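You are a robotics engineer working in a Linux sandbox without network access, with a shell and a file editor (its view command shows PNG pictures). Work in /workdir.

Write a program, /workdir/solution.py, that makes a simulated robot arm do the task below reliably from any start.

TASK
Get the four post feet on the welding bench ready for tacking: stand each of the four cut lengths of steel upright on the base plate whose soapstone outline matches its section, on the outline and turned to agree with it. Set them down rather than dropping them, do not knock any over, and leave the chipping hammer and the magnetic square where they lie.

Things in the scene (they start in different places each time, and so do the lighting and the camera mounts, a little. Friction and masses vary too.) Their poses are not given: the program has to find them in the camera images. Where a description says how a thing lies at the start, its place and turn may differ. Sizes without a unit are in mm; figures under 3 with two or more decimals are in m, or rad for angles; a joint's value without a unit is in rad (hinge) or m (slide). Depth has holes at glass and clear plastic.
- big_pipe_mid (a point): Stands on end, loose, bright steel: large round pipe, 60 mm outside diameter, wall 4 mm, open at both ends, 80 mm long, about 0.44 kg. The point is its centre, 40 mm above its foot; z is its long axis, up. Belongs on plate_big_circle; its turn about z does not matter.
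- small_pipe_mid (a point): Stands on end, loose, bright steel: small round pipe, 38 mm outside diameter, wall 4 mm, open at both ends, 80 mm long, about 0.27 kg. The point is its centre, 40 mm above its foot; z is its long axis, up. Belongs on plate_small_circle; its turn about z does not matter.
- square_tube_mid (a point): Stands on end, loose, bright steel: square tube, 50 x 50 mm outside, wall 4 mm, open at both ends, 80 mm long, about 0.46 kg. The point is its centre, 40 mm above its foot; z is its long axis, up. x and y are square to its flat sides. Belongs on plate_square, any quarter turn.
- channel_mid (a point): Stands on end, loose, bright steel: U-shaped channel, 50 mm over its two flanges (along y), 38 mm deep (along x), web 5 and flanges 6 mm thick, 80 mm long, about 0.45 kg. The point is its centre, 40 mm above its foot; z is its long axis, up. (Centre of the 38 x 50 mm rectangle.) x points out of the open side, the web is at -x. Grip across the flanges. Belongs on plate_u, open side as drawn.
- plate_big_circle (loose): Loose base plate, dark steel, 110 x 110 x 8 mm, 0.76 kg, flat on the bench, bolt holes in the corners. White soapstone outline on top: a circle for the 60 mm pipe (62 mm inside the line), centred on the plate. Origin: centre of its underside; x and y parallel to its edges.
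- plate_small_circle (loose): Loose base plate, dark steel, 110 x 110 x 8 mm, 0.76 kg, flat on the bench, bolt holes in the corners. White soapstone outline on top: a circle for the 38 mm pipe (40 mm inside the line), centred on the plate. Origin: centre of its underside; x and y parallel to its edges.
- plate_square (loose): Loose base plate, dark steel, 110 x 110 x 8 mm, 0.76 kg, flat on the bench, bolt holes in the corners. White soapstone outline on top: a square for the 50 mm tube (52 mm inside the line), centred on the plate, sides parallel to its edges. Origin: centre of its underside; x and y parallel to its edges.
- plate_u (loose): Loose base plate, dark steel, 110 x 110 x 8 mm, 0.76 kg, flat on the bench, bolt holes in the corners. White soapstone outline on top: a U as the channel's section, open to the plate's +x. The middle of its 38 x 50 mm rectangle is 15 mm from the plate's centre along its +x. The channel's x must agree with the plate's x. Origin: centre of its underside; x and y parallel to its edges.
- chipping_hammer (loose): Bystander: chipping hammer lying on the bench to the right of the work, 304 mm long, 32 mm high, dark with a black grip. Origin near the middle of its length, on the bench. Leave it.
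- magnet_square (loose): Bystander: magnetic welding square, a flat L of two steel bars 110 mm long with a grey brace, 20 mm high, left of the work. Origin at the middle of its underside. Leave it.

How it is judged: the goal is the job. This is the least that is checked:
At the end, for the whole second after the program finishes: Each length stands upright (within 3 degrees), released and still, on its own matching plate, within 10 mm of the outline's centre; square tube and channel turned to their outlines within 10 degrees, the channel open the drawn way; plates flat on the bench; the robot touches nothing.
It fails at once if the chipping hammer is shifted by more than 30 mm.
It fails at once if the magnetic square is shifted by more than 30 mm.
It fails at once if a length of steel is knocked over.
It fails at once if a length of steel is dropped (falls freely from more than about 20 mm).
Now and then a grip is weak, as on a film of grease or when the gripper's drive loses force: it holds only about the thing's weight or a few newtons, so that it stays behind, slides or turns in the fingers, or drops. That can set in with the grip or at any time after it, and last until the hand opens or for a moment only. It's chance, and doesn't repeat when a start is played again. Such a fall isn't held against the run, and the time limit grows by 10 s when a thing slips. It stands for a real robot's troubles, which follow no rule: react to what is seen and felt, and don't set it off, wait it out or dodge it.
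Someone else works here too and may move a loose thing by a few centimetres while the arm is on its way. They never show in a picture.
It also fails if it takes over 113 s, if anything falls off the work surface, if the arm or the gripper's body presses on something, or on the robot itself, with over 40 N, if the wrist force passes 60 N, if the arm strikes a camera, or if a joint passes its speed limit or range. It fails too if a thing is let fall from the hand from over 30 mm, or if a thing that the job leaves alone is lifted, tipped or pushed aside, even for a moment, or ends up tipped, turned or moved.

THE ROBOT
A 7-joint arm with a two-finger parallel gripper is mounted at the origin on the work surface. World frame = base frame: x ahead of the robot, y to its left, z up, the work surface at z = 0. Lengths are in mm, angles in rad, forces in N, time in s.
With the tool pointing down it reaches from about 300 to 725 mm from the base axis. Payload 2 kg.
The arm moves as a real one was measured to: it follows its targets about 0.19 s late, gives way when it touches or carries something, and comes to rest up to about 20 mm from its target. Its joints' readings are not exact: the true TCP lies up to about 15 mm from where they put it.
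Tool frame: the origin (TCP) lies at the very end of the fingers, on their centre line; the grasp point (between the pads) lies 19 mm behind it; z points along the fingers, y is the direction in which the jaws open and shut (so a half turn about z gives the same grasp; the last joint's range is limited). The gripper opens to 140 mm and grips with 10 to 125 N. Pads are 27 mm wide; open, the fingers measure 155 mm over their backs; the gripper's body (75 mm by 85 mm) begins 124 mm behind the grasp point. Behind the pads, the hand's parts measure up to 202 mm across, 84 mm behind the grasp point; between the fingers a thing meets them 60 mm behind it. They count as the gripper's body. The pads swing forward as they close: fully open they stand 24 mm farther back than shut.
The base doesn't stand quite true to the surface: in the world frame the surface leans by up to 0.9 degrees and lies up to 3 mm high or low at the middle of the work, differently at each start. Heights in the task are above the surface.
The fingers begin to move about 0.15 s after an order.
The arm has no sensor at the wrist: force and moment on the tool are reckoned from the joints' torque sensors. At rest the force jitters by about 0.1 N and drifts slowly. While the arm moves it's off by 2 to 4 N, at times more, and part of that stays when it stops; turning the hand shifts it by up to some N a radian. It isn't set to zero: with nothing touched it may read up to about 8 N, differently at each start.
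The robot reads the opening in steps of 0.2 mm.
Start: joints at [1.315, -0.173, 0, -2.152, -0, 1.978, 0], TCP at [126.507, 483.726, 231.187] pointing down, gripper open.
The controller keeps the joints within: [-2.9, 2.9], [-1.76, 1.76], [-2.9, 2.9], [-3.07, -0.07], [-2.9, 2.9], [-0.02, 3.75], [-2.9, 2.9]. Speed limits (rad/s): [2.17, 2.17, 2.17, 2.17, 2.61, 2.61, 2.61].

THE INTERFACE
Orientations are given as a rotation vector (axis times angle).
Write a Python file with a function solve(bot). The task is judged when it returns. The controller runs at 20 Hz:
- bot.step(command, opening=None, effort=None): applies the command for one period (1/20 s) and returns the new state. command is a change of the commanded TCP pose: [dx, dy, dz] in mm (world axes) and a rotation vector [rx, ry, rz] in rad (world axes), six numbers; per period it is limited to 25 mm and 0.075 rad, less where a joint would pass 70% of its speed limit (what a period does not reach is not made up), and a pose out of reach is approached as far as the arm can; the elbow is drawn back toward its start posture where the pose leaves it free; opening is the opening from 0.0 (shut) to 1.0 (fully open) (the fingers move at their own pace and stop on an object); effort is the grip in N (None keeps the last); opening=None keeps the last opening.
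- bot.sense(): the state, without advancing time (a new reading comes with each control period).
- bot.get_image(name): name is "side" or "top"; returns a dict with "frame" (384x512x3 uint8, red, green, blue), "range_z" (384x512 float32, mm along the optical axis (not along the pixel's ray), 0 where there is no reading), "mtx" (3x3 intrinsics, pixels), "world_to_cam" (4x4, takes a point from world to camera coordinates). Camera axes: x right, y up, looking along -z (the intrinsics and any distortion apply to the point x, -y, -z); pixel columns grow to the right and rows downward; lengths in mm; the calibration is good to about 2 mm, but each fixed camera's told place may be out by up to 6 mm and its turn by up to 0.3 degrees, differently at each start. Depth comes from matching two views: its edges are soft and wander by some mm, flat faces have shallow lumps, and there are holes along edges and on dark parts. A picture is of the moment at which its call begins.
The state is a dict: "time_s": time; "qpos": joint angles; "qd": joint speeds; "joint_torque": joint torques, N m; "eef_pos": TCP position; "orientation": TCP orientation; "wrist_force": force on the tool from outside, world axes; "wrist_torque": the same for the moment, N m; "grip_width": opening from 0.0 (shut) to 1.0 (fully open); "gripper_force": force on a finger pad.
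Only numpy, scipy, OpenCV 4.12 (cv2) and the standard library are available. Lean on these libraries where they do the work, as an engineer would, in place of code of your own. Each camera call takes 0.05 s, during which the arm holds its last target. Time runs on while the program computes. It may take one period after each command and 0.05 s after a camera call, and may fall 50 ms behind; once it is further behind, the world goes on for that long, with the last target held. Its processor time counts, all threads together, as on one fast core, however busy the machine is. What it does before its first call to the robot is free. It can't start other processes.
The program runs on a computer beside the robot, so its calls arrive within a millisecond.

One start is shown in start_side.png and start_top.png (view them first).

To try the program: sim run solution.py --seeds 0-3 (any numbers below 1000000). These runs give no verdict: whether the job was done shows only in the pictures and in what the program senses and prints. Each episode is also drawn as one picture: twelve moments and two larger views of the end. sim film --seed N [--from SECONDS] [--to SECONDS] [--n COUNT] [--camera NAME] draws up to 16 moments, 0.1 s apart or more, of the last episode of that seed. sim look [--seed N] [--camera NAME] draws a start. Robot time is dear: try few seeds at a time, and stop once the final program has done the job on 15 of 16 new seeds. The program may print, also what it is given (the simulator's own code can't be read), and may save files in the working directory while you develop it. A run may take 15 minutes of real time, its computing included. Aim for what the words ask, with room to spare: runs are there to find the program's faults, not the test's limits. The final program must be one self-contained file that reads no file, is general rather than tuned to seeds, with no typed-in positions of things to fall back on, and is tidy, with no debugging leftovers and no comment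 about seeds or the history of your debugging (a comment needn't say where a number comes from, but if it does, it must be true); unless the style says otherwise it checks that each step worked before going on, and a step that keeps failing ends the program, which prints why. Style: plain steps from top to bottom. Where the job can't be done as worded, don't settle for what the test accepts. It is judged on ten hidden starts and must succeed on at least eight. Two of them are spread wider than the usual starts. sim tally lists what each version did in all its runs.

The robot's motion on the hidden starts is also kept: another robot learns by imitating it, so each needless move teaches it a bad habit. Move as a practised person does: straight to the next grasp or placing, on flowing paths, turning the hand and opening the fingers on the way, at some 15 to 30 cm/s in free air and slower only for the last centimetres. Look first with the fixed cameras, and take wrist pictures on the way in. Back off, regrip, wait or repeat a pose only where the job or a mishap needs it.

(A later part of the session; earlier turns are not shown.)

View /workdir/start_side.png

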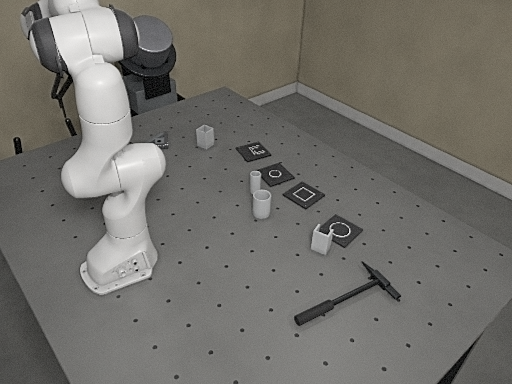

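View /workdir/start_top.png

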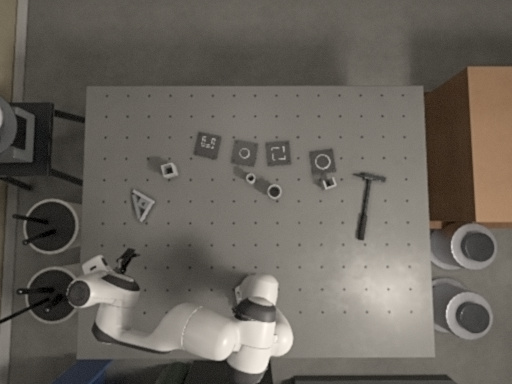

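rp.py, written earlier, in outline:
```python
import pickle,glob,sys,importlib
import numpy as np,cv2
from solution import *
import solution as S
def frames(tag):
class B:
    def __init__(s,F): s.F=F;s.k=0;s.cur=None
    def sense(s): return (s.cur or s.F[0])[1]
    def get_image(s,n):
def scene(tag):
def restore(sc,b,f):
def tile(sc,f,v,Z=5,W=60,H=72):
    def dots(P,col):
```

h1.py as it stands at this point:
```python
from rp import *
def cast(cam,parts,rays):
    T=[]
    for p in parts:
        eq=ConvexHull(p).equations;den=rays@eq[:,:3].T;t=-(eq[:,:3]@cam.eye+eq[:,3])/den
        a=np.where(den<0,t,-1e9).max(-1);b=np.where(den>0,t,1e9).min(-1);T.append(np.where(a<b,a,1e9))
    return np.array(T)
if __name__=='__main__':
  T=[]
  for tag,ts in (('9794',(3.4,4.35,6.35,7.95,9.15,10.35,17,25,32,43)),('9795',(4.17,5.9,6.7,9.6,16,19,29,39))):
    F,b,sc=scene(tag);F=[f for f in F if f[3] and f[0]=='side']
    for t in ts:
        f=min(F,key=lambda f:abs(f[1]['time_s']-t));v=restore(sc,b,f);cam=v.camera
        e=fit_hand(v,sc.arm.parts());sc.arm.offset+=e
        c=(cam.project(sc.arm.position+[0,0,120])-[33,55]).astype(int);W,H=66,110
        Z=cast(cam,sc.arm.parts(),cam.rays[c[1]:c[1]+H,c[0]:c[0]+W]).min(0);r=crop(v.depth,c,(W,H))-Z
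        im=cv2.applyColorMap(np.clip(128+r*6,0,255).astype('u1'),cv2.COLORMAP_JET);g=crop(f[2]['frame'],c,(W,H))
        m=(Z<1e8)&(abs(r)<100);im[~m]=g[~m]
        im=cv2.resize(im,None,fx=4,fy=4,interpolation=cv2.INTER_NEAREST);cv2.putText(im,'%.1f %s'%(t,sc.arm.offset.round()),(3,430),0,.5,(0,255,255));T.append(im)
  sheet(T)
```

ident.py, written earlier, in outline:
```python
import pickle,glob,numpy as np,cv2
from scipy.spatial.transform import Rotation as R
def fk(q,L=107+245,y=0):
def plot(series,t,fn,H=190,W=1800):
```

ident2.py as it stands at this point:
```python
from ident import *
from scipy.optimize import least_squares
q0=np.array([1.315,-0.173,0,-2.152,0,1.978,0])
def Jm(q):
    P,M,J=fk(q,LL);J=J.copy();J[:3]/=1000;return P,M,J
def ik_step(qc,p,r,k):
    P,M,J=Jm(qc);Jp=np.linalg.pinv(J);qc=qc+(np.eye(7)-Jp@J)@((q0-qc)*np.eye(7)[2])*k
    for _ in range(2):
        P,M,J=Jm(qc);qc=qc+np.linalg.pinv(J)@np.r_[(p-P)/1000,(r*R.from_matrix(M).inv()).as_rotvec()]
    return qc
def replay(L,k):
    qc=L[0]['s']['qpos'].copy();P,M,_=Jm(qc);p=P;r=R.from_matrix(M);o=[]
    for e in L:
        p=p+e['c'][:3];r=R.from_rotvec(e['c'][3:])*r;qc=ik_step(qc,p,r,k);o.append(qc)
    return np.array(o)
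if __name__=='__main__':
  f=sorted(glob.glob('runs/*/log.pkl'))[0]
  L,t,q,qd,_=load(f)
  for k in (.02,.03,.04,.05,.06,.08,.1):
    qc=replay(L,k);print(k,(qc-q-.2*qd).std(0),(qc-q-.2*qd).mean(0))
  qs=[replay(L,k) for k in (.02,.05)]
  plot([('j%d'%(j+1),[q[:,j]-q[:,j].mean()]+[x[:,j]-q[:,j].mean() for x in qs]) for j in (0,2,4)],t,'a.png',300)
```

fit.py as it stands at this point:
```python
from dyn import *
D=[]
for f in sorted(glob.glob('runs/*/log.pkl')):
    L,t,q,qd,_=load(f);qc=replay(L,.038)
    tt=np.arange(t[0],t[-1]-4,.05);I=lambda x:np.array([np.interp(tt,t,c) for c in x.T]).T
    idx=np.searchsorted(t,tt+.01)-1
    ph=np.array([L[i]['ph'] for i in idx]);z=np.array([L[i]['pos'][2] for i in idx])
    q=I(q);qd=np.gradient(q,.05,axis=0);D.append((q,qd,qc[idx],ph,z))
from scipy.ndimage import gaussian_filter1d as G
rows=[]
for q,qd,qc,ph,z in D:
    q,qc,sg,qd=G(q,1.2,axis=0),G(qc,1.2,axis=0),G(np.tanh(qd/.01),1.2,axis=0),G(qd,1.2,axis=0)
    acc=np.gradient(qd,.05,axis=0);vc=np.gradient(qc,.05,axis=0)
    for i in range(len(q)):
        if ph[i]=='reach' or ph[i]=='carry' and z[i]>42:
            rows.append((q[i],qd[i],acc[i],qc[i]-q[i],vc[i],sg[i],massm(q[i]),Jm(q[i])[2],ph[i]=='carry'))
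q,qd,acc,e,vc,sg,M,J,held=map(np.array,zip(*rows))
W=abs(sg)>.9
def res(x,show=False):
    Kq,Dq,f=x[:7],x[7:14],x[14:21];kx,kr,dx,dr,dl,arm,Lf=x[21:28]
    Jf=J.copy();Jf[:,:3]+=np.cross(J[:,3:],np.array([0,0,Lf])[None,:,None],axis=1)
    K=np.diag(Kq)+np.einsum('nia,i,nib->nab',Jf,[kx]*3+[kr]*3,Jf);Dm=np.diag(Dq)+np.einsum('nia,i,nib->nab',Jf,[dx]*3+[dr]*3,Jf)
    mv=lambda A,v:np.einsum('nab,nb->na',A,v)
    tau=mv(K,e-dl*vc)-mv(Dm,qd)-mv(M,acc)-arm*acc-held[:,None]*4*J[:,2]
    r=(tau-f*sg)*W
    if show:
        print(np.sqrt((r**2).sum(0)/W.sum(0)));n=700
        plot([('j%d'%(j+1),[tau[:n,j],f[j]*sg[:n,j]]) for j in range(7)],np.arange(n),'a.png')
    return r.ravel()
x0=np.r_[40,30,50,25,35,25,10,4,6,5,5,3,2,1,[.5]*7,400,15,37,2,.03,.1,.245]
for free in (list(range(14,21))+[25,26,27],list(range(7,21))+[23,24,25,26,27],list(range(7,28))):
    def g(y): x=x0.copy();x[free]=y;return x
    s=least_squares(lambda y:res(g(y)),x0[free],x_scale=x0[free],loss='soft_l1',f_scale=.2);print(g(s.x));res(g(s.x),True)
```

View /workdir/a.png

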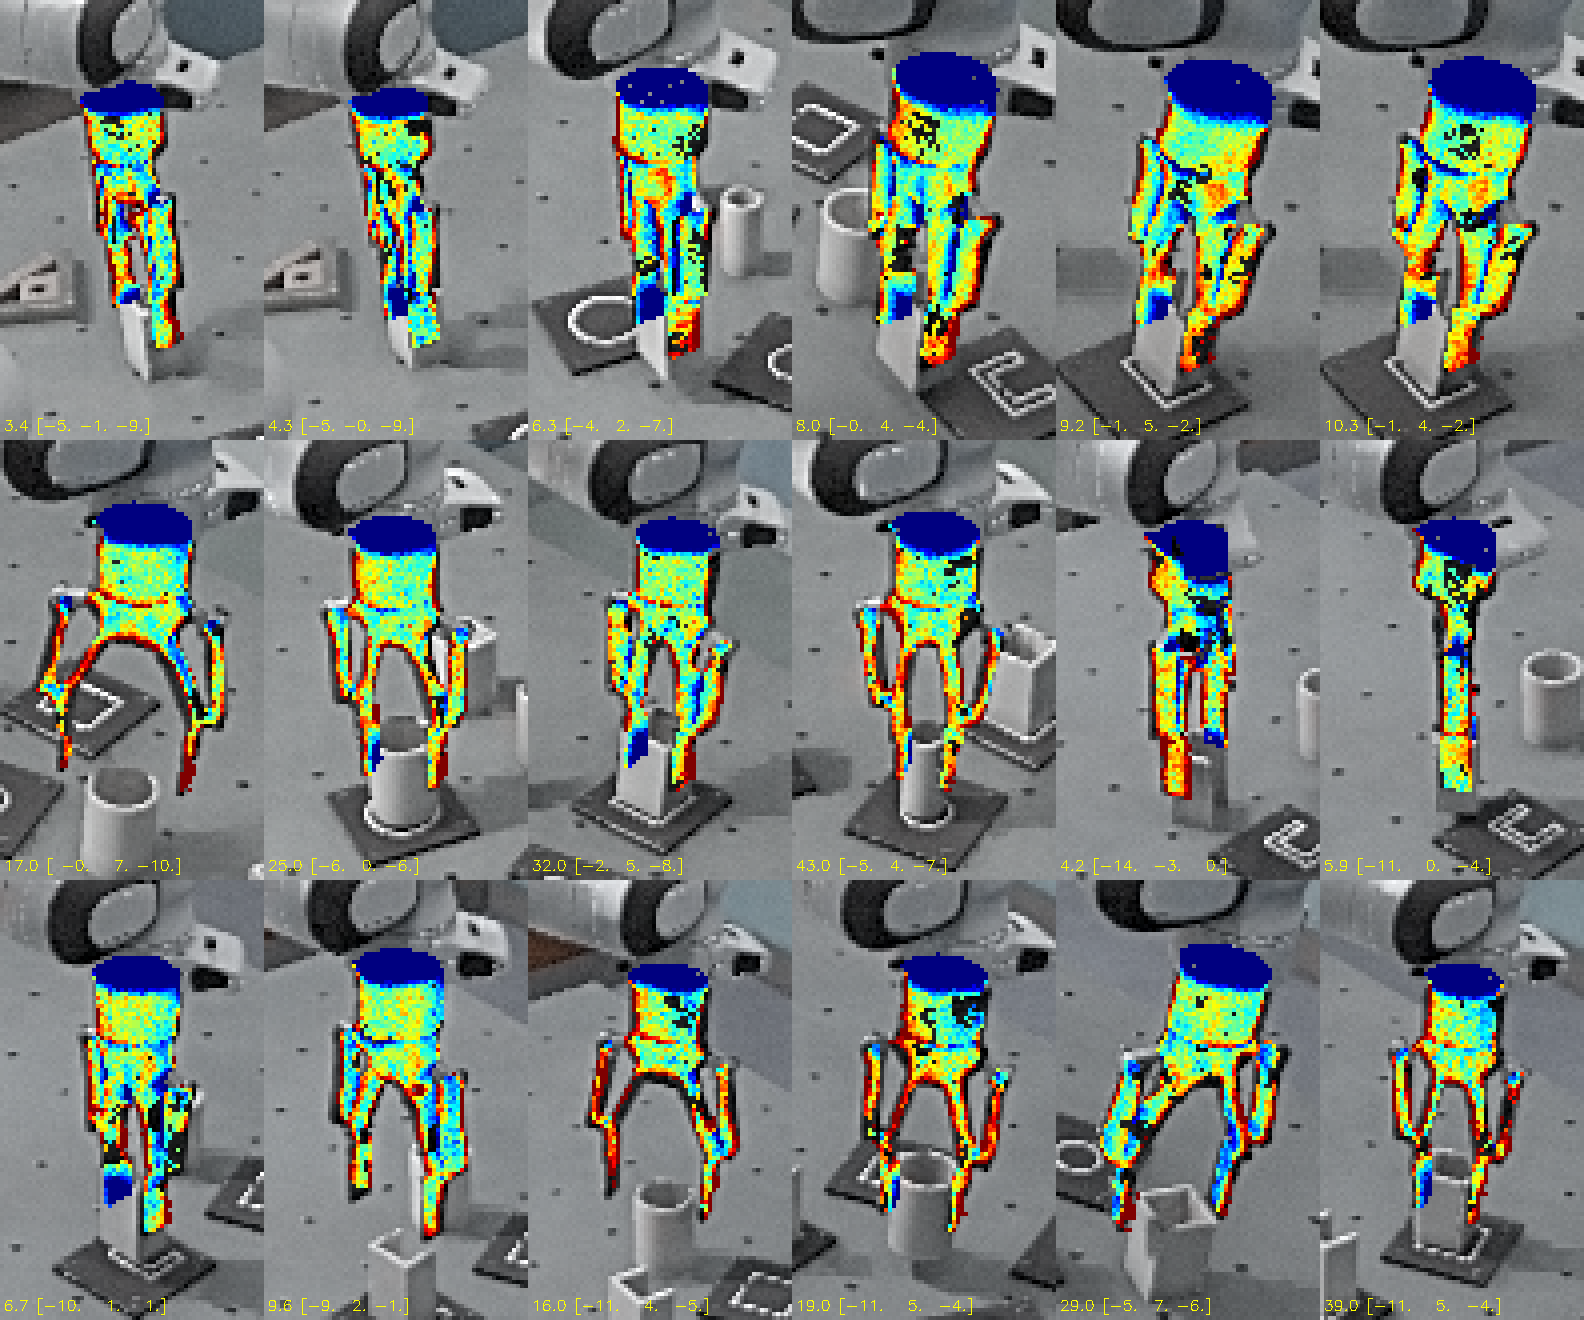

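```bash
cd /workdir; cat > h2.py <<'E'
from rp import *
from h1 import cast
for tag in sys.argv[1:]:
    F,b,sc=scene(tag)
    for f in F:
        if not f[3] or f[0]!='side' or f[3]['held'] is None: continue
        v=restore(sc,b,f);cam=v.camera;j=sc.held;pose,base=sc.standing(j);us=sc.usable(v,j)
        e=fit_hand(v,sc.arm.parts())
        P=stand(j.section.surface,pose,base);m=match_heights(v,P,30,us)
        model,c=draw_heights(cam,P);sz=model.shape[::-1]
        ins=~grow(~crop(np.uint8(cam.cover([sc.body(j)])),c,sz).astype(bool),2)&(crop(np.uint8(us&v.valid),c,sz)>0)
        r=(crop(v.height,c,sz)-model)[ins]
        q,ct,sh=fit_rim(v,j.section,pose,base,~grow(~us,1),9,0)
        print('%.2f'%f[1]['time_s'],j.section.name[:6],'yaw %.1f base %.0f'%(pose[2],base),'hand',e,'q %.2f sh %.2f'%(m.quality,m.share),m.shift[:2].round(),'dh',len(r),np.median(r).round(1) if len(r) else '', 'rim',(q-pose)[:2],'%.2f %.2f'%(ct,sh))
E
python3 h2.py 9794 9795 | awk 'NR%2'
```

```text
4.15 channe yaw -0.1 base -0 hand [0.48 1.09 0.36] q 0.85 sh 0.02 [3. 1.] dh 17 -1.2 rim [-10.5 -10.5] 0.00 0.00
4.55 channe yaw -0.2 base 0 hand [-0.65 -0.89  1.39] q 0.88 sh 0.03 [1. 3.] dh 17 -2.0 rim [-10.5 -10.5] 0.00 0.00
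4.95 channe yaw -0.2 base 13 hand [-0.07 -0.13  0.68] q 0.95 sh 0.05 [1. 2.] dh 21 0.2 rim [ 10.5 -10.5] 0.06 0.02
5.35 channe yaw -0.2 base 22 hand [0.24 0.32 0.43] q 0.81 sh 0.07 [3. 1.] dh 25 -3.7 rim [-10.5   7.5] 0.16 0.00
5.75 channe yaw -0.2 base 26 hand [ 0.36  0.78 -0.18] q 0.91 sh 0.09 [ 1. -1.] dh 36 -1.5 rim [-10.5   9.5] 0.05 0.01
6.15 channe yaw -0.2 base 25 hand [0.35 0.81 0.37] q 0.91 sh 0.08 [2. 7.] dh 37 -2.7 rim [-10.5 -10.5] 0.00 0.00
6.55 channe yaw -0.2 base 25 hand [1.22 0.76 1.3 ] q 1.15 sh 0.07 [1. 3.] dh 40 -1.4 rim [-10.5 -10.5] 0.00 0.00
6.95 channe yaw -0.2 base 31 hand [-0.03  0.66  0.96] q 1.02 sh 0.06 [5. 2.] dh 47 -8.2 rim [-10.5 -10.5] 0.00 0.00
7.35 channe yaw -0.2 base 27 hand [ 1.24  0.76 -0.62] q 0.87 sh 0.11 [4. 6.] dh 50 -2.9 rim [-10.5 -10.5] 0.00 0.00
7.75 channe yaw -0.2 base 25 hand [2.48 1.5  0.77] q 0.92 sh 0.10 [9. 6.] dh 73 -9.1 rim [-10.5 -10.5] 0.00 0.00
8.15 channe yaw -0.2 base 25 hand [0.37 0.61 2.05] q 0.96 sh 0.14 [3. 2.] dh 79 -5.6 rim [-10.5 -10.5] 0.00 0.00
8.55 channe yaw -0.2 base 16 hand [0.62 0.79 0.16] q 0.86 sh 0.11 [8. 4.] dh 95 -12.1 rim [-10.5 -10.5] 0.00 0.00
8.95 channe yaw -0.2 base 16 hand [ 0.54  0.7  -0.13] q 0.74 sh 0.13 [4. 4.] dh 85 -10.3 rim [-10.5 -10.5] 0.00 0.00
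9.35 channe yaw -0.2 base 16 hand [0.27 0.22 0.15] q 0.76 sh 0.17 [5. 4.] dh 104 -10.8 rim [ 8.  -7.5] 0.33 0.01
9.75 channe yaw -0.2 base 16 hand [ 0.88  0.52 -0.8 ] q 0.83 sh 0.14 [6. 5.] dh 103 -12.0 rim [10.5 -6.5] 0.55 0.03
10.15 channe yaw -0.2 base 15 hand [ 1.39  0.85 -1.01] q 0.73 sh 0.16 [6. 3.] dh 97 -11.5 rim [-10.5 -10.5] 0.00 0.00
10.55 channe yaw -0.2 base 15 hand [-1.65 -1.28  1.46] q 0.80 sh 0.16 [4. 4.] dh 96 -9.6 rim [-10.5 -10.5] 0.00 0.00
19.30 big pi yaw 0.5 base -0 hand [-1.03 -0.35  1.11] q 0.94 sh 0.70 [-1. -0.] dh 308 -0.9 rim [0.  3.5] 0.71 0.43
19.70 big pi yaw 0.5 base 1 hand [-0.29  0.1   0.24] q 0.91 sh 0.70 [-2. -1.] dh 311 -1.1 rim [-0.5  3. ] 0.70 0.43
20.10 big pi yaw 0.5 base 5 hand [-0.12 -0.03 -0.59] q 0.98 sh 0.67 [-4.  1.] dh 307 0.2 rim [ 1.5 -3. ] 0.50 0.38
20.50 big pi yaw 0.5 base 20 hand [-2.23 -1.88  1.47] q 0.94 sh 0.70 [-1. -1.] dh 294 -1.0 rim [-2.5  1.5] 0.76 0.43
20.90 big pi yaw 0.5 base 27 hand [-0.44 -0.54 -0.15] q 0.93 sh 0.44 [-2. -0.] dh 205 -0.9 rim [ 0.5 -4. ] 0.71 0.15
21.30 big pi yaw 0.5 base 25 hand [-1.45 -2.69  1.09] q 0.96 sh 0.62 [-4. -0.] dh 236 2.1 rim [ 0.5 -1.5] 0.72 0.19
21.70 big pi yaw 0.5 base 19 hand [ 0.1  -0.5  -0.29] q 0.98 sh 0.59 [-1.  0.] dh 232 -0.4 rim [1.5 0. ] 0.52 0.25
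22.10 big pi yaw 0.5 base 18 hand [ 0.12 -0.35  0.4 ] q 0.97 sh 0.58 [-2.  1.] dh 228 -0.7 rim [-3.5  1. ] 0.48 0.27
22.50 big pi yaw 0.5 base 15 hand [ 0.52  0.22 -0.56] q 0.97 sh 0.57 [-3.  1.] dh 226 -0.2 rim [-5.  0.] 0.76 0.26
22.90 big pi yaw 0.5 base 13 hand [-0.14 -0.32  0.08] q 0.98 sh 0.56 [-3. -0.] dh 221 0.5 rim [-4.   0.5] 0.52 0.27
23.30 big pi yaw 0.5 base 13 hand [-0.44 -0.66  0.19] q 0.97 sh 0.60 [-4.  2.] dh 230 0.0 rim [-1.5  0.5] 0.61 0.28
23.70 big pi yaw 0.5 base 13 hand [ 0.47  0.9  -1.  ] q 0.96 sh 0.61 [-4.  0.] dh 227 0.1 rim [-1.5  0.5] 0.61 0.30
24.10 big pi yaw 0.5 base 13 hand [-0.1  -0.27  0.06] q 1.02 sh 0.56 [-4.  2.] dh 224 0.8 rim [-0.5 -0.5] 0.66 0.26
24.50 big pi yaw 0.5 base 13 hand [0.23 0.53 0.07] q 0.87 sh 0.59 [-5. -2.] dh 226 -0.7 rim [-1.  -0.5] 0.67 0.26
24.90 big pi yaw 0.5 base 15 hand [-1.49 -2.27  1.75] q 0.95 sh 0.60 [-3.  1.] dh 229 -0.9 rim [-2.5  1.5] 0.40 0.25
25.30 big pi yaw 0.5 base 15 hand [0.02 0.15 0.08] q 1.00 sh 0.56 [-4.  0.] dh 227 0.6 rim [1. 0.] 0.51 0.24
29.85 square yaw -0.0 base 1 hand [-0.34 -0.56  0.96] q 0.87 sh 0.07 [ 5. -1.] dh 64 -5.0 rim [-10.5 -10.5] 0.00 0.00
30.25 square yaw -0.0 base 2 hand [-1.27 -1.55  1.57] q 0.95 sh 0.07 [ 3. -1.] dh 67 -3.8 rim [-4.5  1.5] 0.16 0.00
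30.65 square yaw 0.0 base 22 hand [-0.11 -0.16  1.32] q 0.94 sh 0.12 [2. 0.] dh 61 -1.6 rim [-10.5 -10.5] 0.00 0.00
31.05 square yaw 0.0 base 25 hand [ 0.36 -0.11 -1.78] q 0.99 sh 0.20 [ 0. -0.] dh 87 -0.6 rim [-9.5  8. ] 0.03 0.05
31.45 square yaw 0.1 base 20 hand [-0.56  0.07  0.32] q 0.99 sh 0.25 [3. 4.] dh 122 -4.4 rim [1. 3.] 0.80 0.03
31.85 square yaw 0.1 base 17 hand [ 2.42  2.64 -1.6 ] q 0.93 sh 0.27 [4. 4.] dh 135 -6.2 rim [-1.  -0.5] 0.65 0.05
32.25 square yaw 0.1 base 14 hand [-0.79 -0.58  0.47] q 0.95 sh 0.33 [2. 3.] dh 140 -5.0 rim [ 6.  -1.5] 0.61 0.10
40.70 small  yaw 0.5 base 0 hand [-0.43 -0.23  1.09] q 0.90 sh 0.42 [-2.  1.] dh 91 -1.5 rim [0.  3.5] 0.76 0.15
41.10 small  yaw 0.5 base 5 hand [-0.81 -0.52  0.21] q 0.87 sh 0.34 [-2. -2.] dh 79 -1.2 rim [-0.5  3. ] 0.66 0.08
41.50 small  yaw 0.5 base 16 hand [ 0.65  0.45 -0.01] q 0.90 sh 0.42 [ 0. -1.] dh 90 -2.1 rim [-1.5  4. ] 0.68 0.14
41.90 small  yaw 0.5 base 24 hand [ 1.08  0.9  -0.48] q 0.93 sh 0.50 [0. 1.] dh 105 -3.5 rim [2.5 3. ] 0.73 0.20
42.30 small  yaw 0.5 base 17 hand [-0.7  -0.65  0.43] q 0.94 sh 0.52 [1. 0.] dh 108 -2.4 rim [3. 4.] 0.72 0.22
42.70 small  yaw 0.5 base 16 hand [ 0.03  0.05 -0.37] q 0.96 sh 0.49 [-2.  1.] dh 117 -1.1 rim [-9.5  3.5] 0.41 0.22
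4.92 channe yaw 5.3 base -0 hand [ 0.1  -0.83  1.25] q 0.73 sh 0.02 [-3.  6.] dh 46 -9.3 rim [10.5  4. ] 0.04 0.04
5.33 channe yaw 5.3 base 1 hand [-0.18 -0.8   0.79] q 0.92 sh 0.02 [-4.  5.] dh 46 -7.4 rim [ 6.  -1.5] 0.13 0.04
5.72 channe yaw 5.4 base 10 hand [-0.12  0.7  -0.35] q 0.88 sh 0.03 [-4.  5.] dh 34 -19.0 rim [ 9.  -6.5] 0.07 0.07
6.12 channe yaw 5.8 base 19 hand [ 3.67  2.17 -2.63] q 0.79 sh 0.07 [-7. -1.] dh 12 0.4 rim [-10.5 -10.5] 0.00 0.00
6.53 channe yaw 6.2 base 22 hand [ 1.68  2.83 -0.96] q 0.84 sh 0.15 [-10.   3.] dh 39 6.6 rim [-10.5 -10.5] 0.00 0.00
11.38 channe yaw 6.7 base 8 hand [-0.69 -0.59  0.05] q 0.99 sh 0.40 [ 5. -3.] dh 137 -2.0 rim [ 2.5 -6. ] 0.56 0.18
11.78 channe yaw 6.7 base 8 hand [-0.24 -0.08 -0.05] q 0.94 sh 0.39 [ 3. -1.] dh 138 -1.6 rim [ 2.5 -6. ] 0.54 0.18
12.18 channe yaw 6.6 base 9 hand [-0.11 -0.41  0.08] q 0.99 sh 0.32 [ 5. -3.] dh 104 -1.7 rim [4.  1.5] 0.64 0.09
12.57 channe yaw 6.5 base 10 hand [-0.84 -1.67  1.29] q 1.02 sh 0.24 [ 3. -3.] dh 88 -3.1 rim [-10.5 -10.5] 0.00 0.00
17.43 big pi yaw 0.5 base -0 hand [-0.41  0.18 -0.65] q 0.88 sh 0.60 [-2. -5.] dh 181 -0.5 rim [-1.  3.] 0.69 0.31
17.82 big pi yaw 0.5 base 5 hand [-0.53  0.09 -0.23] q 0.96 sh 0.59 [ 0. -4.] dh 188 -0.3 rim [ 4.5 -2.5] 0.62 0.31
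18.23 big pi yaw 0.5 base 17 hand [-0.21  0.12 -0.12] q 0.86 sh 0.65 [-1. -2.] dh 215 -2.3 rim [-3.5  6.5] 0.77 0.33
18.62 big pi yaw 0.5 base 24 hand [0.25 0.57 0.47] q 0.92 sh 0.63 [2. 3.] dh 234 -5.0 rim [-0.5  6. ] 0.78 0.33
19.02 big pi yaw 0.5 base 25 hand [ 0.49  0.84 -0.11] q 0.94 sh 0.62 [3. 2.] dh 251 -4.8 rim [1. 6.] 0.76 0.38
19.43 big pi yaw 0.5 base 24 hand [0.04 0.16 0.77] q 0.95 sh 0.73 [5. 6.] dh 289 -5.2 rim [3. 6.] 0.75 0.43
24.62 big pi yaw 0.5 base 8 hand [ 0.26  0.98 -0.45] q 0.98 sh 0.68 [-0.  5.] dh 299 -3.5 rim [-0.5  3. ] 0.82 0.42
25.02 big pi yaw 0.5 base 8 hand [ 0.11  0.81 -0.48] q 0.99 sh 0.68 [1. 6.] dh 295 -3.3 rim [-2.5  4.5] 0.80 0.40
30.07 square yaw 1.2 base -0 hand [1.03 0.9  0.5 ] q 1.00 sh 0.31 [-3. -0.] dh 182 1.0 rim [-6.   0.5] 0.74 0.07
30.48 square yaw 1.2 base 1 hand [-1.09 -0.71  2.02] q 0.95 sh 0.30 [-4.  0.] dh 179 -0.3 rim [ 6.  -5.5] 0.63 0.10
30.88 square yaw 1.1 base 11 hand [-1.05 -1.7   1.4 ] q 0.94 sh 0.40 [-6.  1.] dh 195 1.0 rim [-10.5  -1. ] 0.67 0.17
31.27 square yaw 0.9 base 22 hand [-0.34 -0.7  -0.79] q 0.94 sh 0.60 [-7. -2.] dh 230 1.7 rim [-9.5  0. ] 0.78 0.29
31.68 square yaw 0.8 base 26 hand [-2.51 -0.11 -2.72] q 1.00 sh 0.70 [-2.  3.] dh 224 0.9 rim [-8.5  1. ] 0.72 0.37
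32.08 square yaw 0.6 base 24 hand [-1.81 -0.24  0.72] q 1.00 sh 0.59 [-8.  2.] dh 195 2.2 rim [-7.  2.] 0.78 0.27
37.73 square yaw 0.5 base 8 hand [0.64 1.23 0.22] q 0.88 sh 0.50 [-3.  7.] dh 167 -2.9 rim [0.5 4.5] 0.78 0.23
38.12 square yaw 0.5 base 9 hand [-0.56 -0.38  1.15] q 0.90 sh 0.51 [-3.  6.] dh 168 -3.0 rim [-1.   3.5] 0.77 0.23
38.52 square yaw 0.5 base 17 hand [-0.74 -0.52  0.05] q 0.87 sh 0.50 [-1.  5.] dh 165 -3.4 rim [-3.   2.5] 0.79 0.23
38.92 square yaw 0.5 base 11 hand [ 0.68  0.88 -1.32] q 0.88 sh 0.50 [-2.  5.] dh 163 -3.6 rim [ 4. -6.] 0.77 0.22
39.33 square yaw 0.5 base 13 hand [-0.57 -0.64 -0.1 ] q 0.91 sh 0.53 [-3.  6.] dh 170 -2.3 rim [-2.5  2.5] 0.77 0.26
45.38 small  yaw 0.5 base 0 hand [-0.13  0.08  0.09] q 0.83 sh 0.60 [0. 1.] dh 153 -3.8 rim [-3.   4.5] 0.79 0.22
45.77 small  yaw 0.5 base 5 hand [ 0.01  0.23 -0.15] q 0.94 sh 0.52 [3. 3.] dh 154 -4.1 rim [-2.   1.5] 0.81 0.16
46.17 small  yaw 0.5 base 29 hand [-1.41 -0.95  1.33] q 0.90 sh 0.65 [-2.  3.] dh 157 -2.1 rim [-1.5  1. ] 0.78 0.27
46.58 small  yaw 0.5 base 23 hand [-2.17 -1.13  1.59] q 0.94 sh 0.62 [-1.  4.] dh 148 -0.2 rim [-2.5  1. ] 0.72 0.26
46.98 small  yaw 0.5 base 22 hand [-0.65  0.45 -0.45] q 0.94 sh 0.62 [-1.  5.] dh 130 -3.5 rim [ 2.  -3.5] 0.79 0.27
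47.38 small  yaw 0.5 base 21 hand [ 0.13  1.21 -0.92] q 0.83 sh 0.60 [-3.  3.] dh 119 -5.7 rim [-3.5  2.5] 0.73 0.22
47.77 small  yaw 0.5 base 11 hand [ 0.76  1.16 -1.4 ] q 0.84 sh 0.60 [-4.  2.] dh 117 -3.9 rim [-4.5  5.5] 0.58 0.26
48.17 small  yaw 0.5 base 11 hand [ 0.26  0.53 -0.83] q 0.92 sh 0.59 [-0.  4.] dh 117 -3.5 rim [-3.5  7. ] 0.54 0.33
48.58 small  yaw 0.5 base 11 hand [-0.35  0.07 -0.24] q 0.87 sh 0.58 [-2.  2.] dh 116 -3.9 rim [ 0.5 -0.5] 0.71 0.21
48.98 small  yaw 0.5 base 12 hand [ 0.03 -0.05 -0.48] q 0.90 sh 0.58 [-3.  2.] dh 119 -2.9 rim [-1.  5.] 0.77 0.24
```

```bash
cd /workdir; cat > h3.py <<'E'
from rp import *
from h1 import cast
from ident import fk,LL,plot
def measure(v,parts,bands):
    cam=v.camera;outl=[cam.project(p) for p in parts]
    corner=np.floor(np.vstack(outl).min(0)).astype(int)-4;size=np.ceil(np.vstack(outl).max(0)).astype(int)+5-corner
    fine=np.zeros(size[::-1]*4,np.uint8)
    for o in outl: cv2.fillConvexPoly(fine,cv2.convexHull(np.int32((o-corner+.375)*64)),255,shift=4)
    edges=-slopes(cv2.resize(fine,size,interpolation=cv2.INTER_AREA)/np.float32(255));r=4
    seen=crop(v.slope,corner-r,size+2*r);seen/=np.linalg.norm(seen,axis=2,keepdims=True)+.1
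    out=[]
    for a,b in bands:
        e=edges.copy();e[:max(0,int(cam.project(a)[1]-corner[1]))]=0;e[int(cam.project(b)[1]-corner[1]):]=0
        s,p=peak(cv2.matchTemplate(seen,e,cv2.TM_CCORR));out.append((p-r,s/np.linalg.norm(e,axis=2).sum()))
    return out
for tag in sys.argv[1:]:
    F,b,sc=scene(tag);rows=[];T=[]
    for f in F:
        if not f[3] or f[0]!='side' or f[3]['ph']=='check': continue
        v=restore(sc,b,f);cam=v.camera;a=sc.arm
        e=fit_hand(v,a.parts())
        if e is None: continue
        a.offset+=e;pt=lambda z:a.position+a.rotation@[0,0,z]
        (su,qu),(sl,ql)=measure(v,a.parts(),[(pt(-215),pt(-110)),(pt(-110),pt(60))])
        J=fk(f[1]['qpos'],LL)[2]
        def H(z):
            r=a.rotation@[0,0,z];return np.c_[J[:3]+np.cross(J[3:].T,r).T,np.eye(3)]
        ray=pt(-100)-cam.eye;ray/=np.linalg.norm(ray);lat=np.cross(ray,[0,0,1]);lat/=np.linalg.norm(lat);up=np.cross(lat,ray)
        def off(z,s): p=pt(z);return cam.point(cam.project(p)+s,cam.depth(p))-p+a.offset
        ou,ol=off(-165,su),off(-55,sl)
        Hs=[lat@H(-165),up@H(-165),lat@H(-55),up@H(-55),ray@H(-200),ray@H(-10)]
        ys=[lat@ou,up@ou,lat@ol,up@ol,ray@a.offset,np.nan]
        rows.append((Hs,ys));T.append(f[1]['time_s'])
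    Hs=np.array([r[0] for r in rows])[:,:5];Y=np.array([r[1] for r in rows])[:,:5]
    A=Hs.reshape(-1,10);y=Y.ravel();w=np.ones(len(y));pr=np.diag(1/np.r_[[.015]*7,[6]*3])
    for _ in range(5):
        x=np.linalg.lstsq(np.r_[A*w[:,None]/3,pr],np.r_[y*w/3,np.zeros(10)],rcond=None)[0];w=1/np.sqrt(1+((y-A@x)/2)**2)
    print(tag,np.degrees(x[:7]),x[7:],(Y-Hs@x).std(0))
    plot([(n,[Y[:,k]-Y[:,k].mean(),(Hs@x)[:,k]-Y[:,k].mean()]) for k,n in enumerate(['lat up','v up','lat low','v low','range'])]+[('latdiff',[Y[:,2]-Y[:,0],(Hs@x)[:,2]-(Hs@x)[:,0]])],np.array(T),'p%s.png'%tag,130)
cv2.imwrite('a.png',np.vstack([cv2.imread('p%s.png'%t) for t in sys.argv[1:]]))
E
python3 h3.py 9794 9795
```

View /workdir/a.png

```text
9794 [ 0.532 -0.325 -0.491 -1.017  2.065  0.482 -0.08 ] [ 2.275  0.054 -4.382] [0.719 2.108 0.877 1.055 1.911]
9795 [-0.428  0.304  0.617 -0.948  1.886  0.463 -0.117] [-3.307 -1.038  5.517] [1.053 1.92  0.917 1.356 1.785]
```

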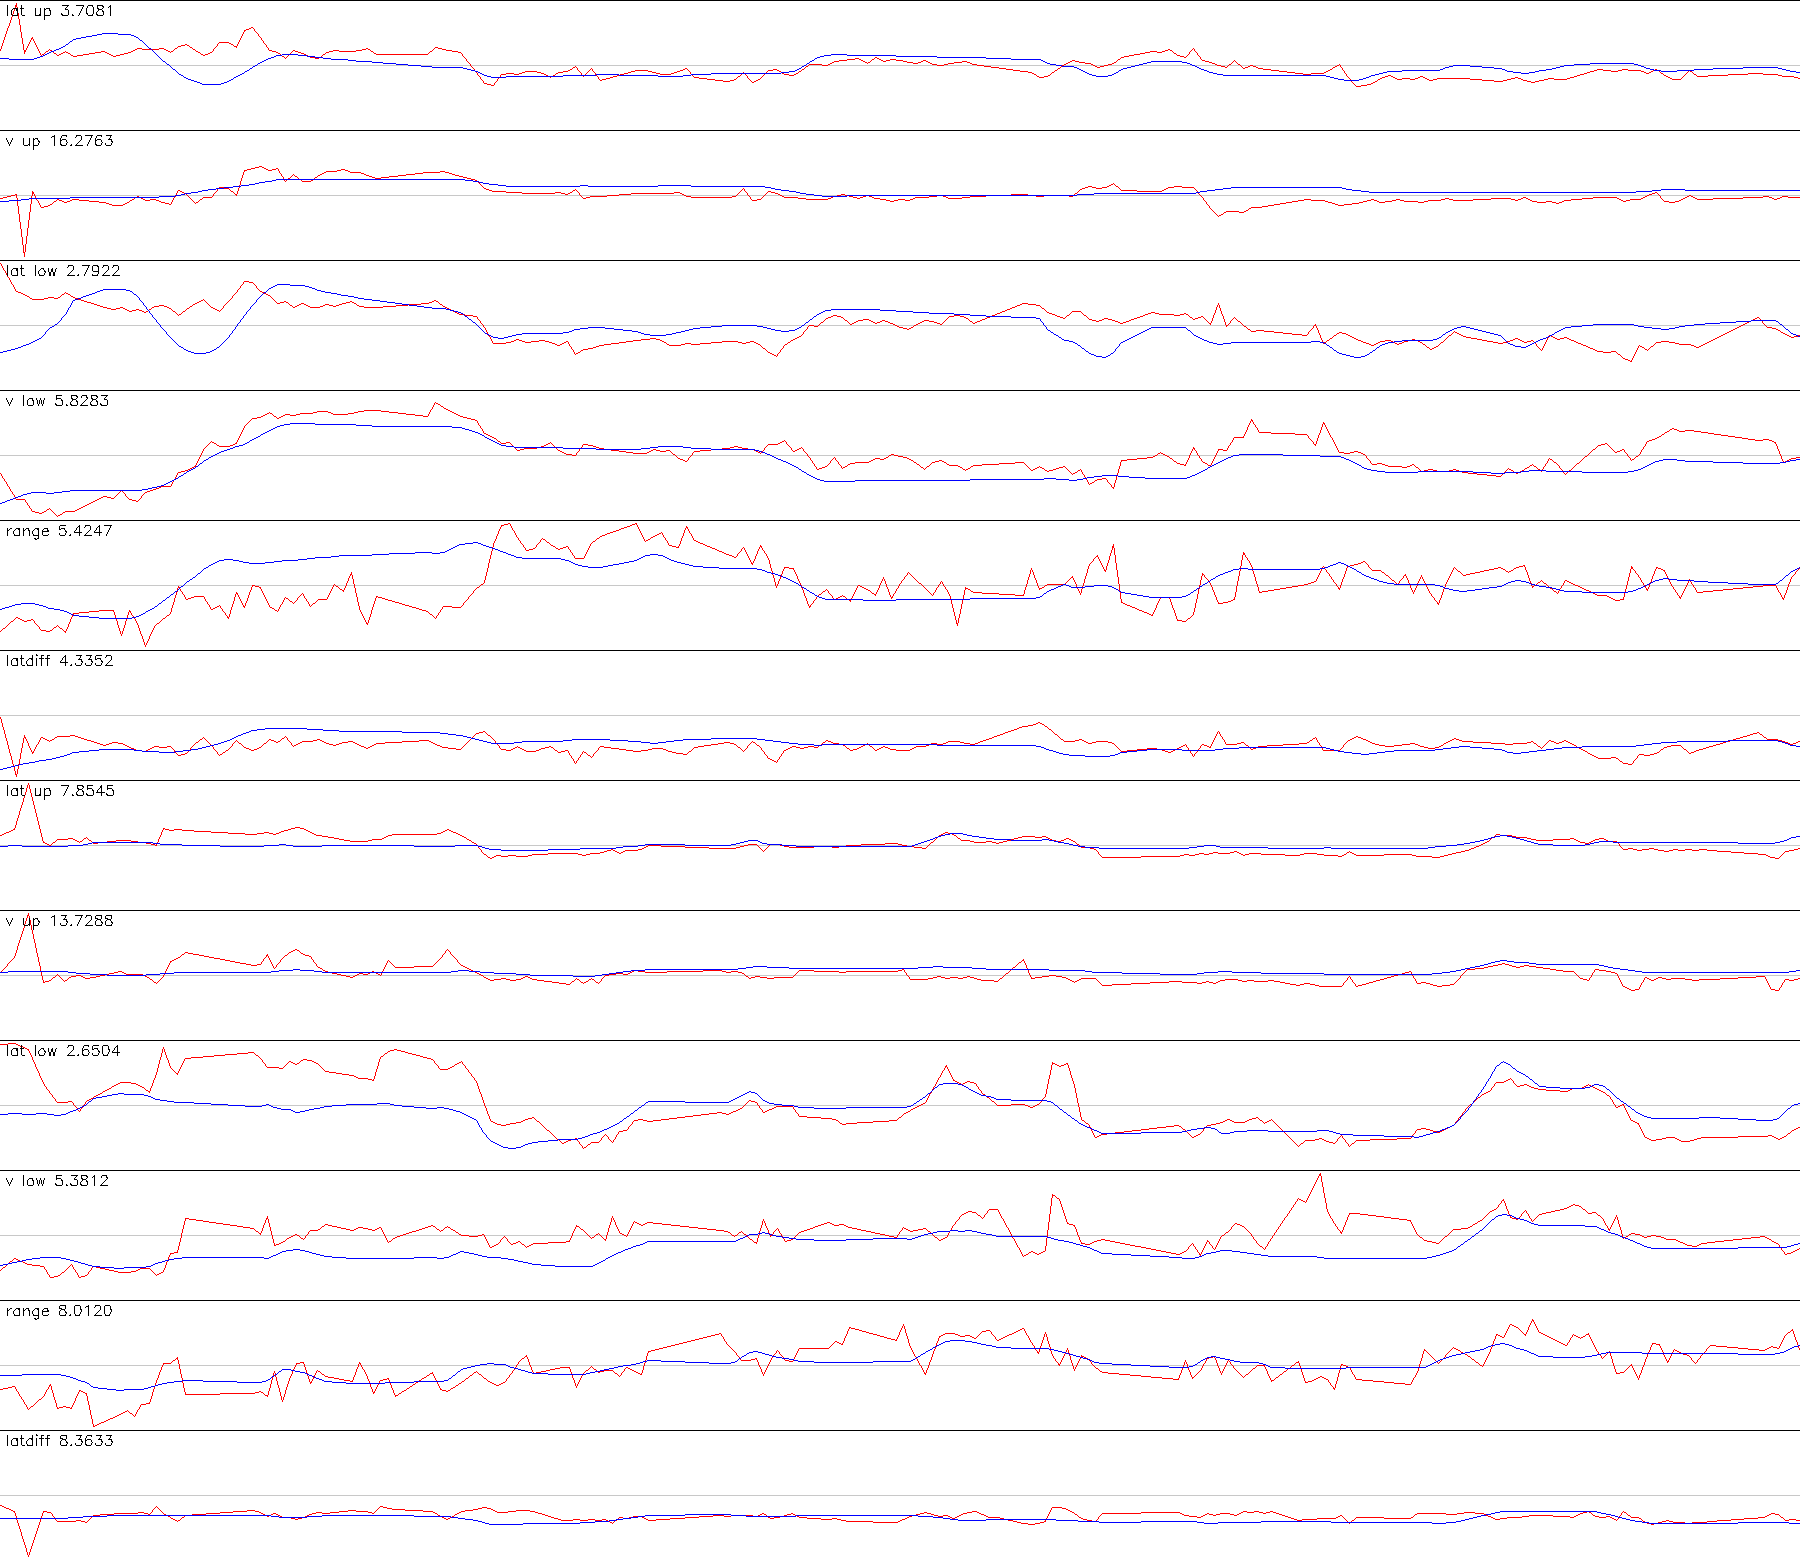

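```bash
cd /workdir; python3 - <<'E'
s=open('ident2.py').read()
s=s.replace("qc=ik_step(qc,p,r,k);o.append(qc)","""qn=ik_step(qc,p,r,k);x=(abs(qn-qc)/(.035*np.array([2.17]*4+[2.61]*3))).max()
        if x>1: qn=qc+(qn-qc)/x;P,M,_=Jm(qn);p=P;r=R.from_matrix(M);LOST.append(round(x,2))
        qc=qn;o.append(qc)""").replace("def replay","LOST=[]\ndef replay")
open('ident2.py','w').write(s)
s=open('fit.py').read()
s=s.replace("q=I(q);qd","ph[(tt>8.2)&(tt<12)&('9794' in f)]='x';print(LOST)\n    q=I(q);qd").replace("z[i]>42","z[i]>46")
s=s.replace("from scipy.ndimage","""log=pickle.load(open('data/s2309.pkl','rb'))[0];L=[];pp=log[0][1];pr=R.from_rotvec(log[0][2])
for s,cp,cr in log[:140]:
    cr=R.from_rotvec(cr);L.append(dict(s=s,c=np.r_[cp-pp,(cr*pr.inv()).as_rotvec()]));pp,pr=cp,cr
q=np.array([e['s']['qpos'] for e in L]);D.append((q,np.gradient(q,.05,axis=0),replay(L,.038),np.array(['reach']*len(q)),q[:,0]))
from scipy.ndimage""")
open('fit.py','w').write(s)
E
python3 fit.py
```

View /workdir/a.png

```text
[np.float64(1.02), np.float64(1.08), np.float64(1.03), np.float64(1.14)]
[np.float64(1.02), np.float64(1.08), np.float64(1.03), np.float64(1.14), np.float64(1.1), np.float64(1.05), np.float64(1.01), np.float64(1.02), np.float64(1.15), np.float64(1.01), np.float64(1.13), np.float64(1.24)]
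[ 40.     30.     50.     25.     35.     25.     10.      4.      6.      5.      5.      3.      2.      1.      1.274   0.817   0.926   0.572   0.792   0.83    0.426 400.     15.     37.
   2.      0.065   0.014   0.255]
[0.411 1.046 0.539 0.674 0.156 0.124 0.125]
[ 40.     30.     50.     25.     35.     25.     10.      6.182   8.399   6.94    7.487   4.515   3.306   1.534   1.093   0.417   0.891   0.168   0.745   0.716   0.333 400.     15.     44.752
   2.263   0.043   0.149   0.254]
[0.323 0.976 0.472 0.564 0.145 0.088 0.091]
[ 40.     30.     50.     25.     35.     25.     10.      8.018   8.294   8.325   7.137   5.774   4.201   1.817   0.932   0.489   0.927   0.423   0.624   0.526   0.226 242.714   6.529  27.687
   1.049   0.02    0.18    0.227]
[0.258 0.575 0.463 0.424 0.136 0.15  0.07 ]
```

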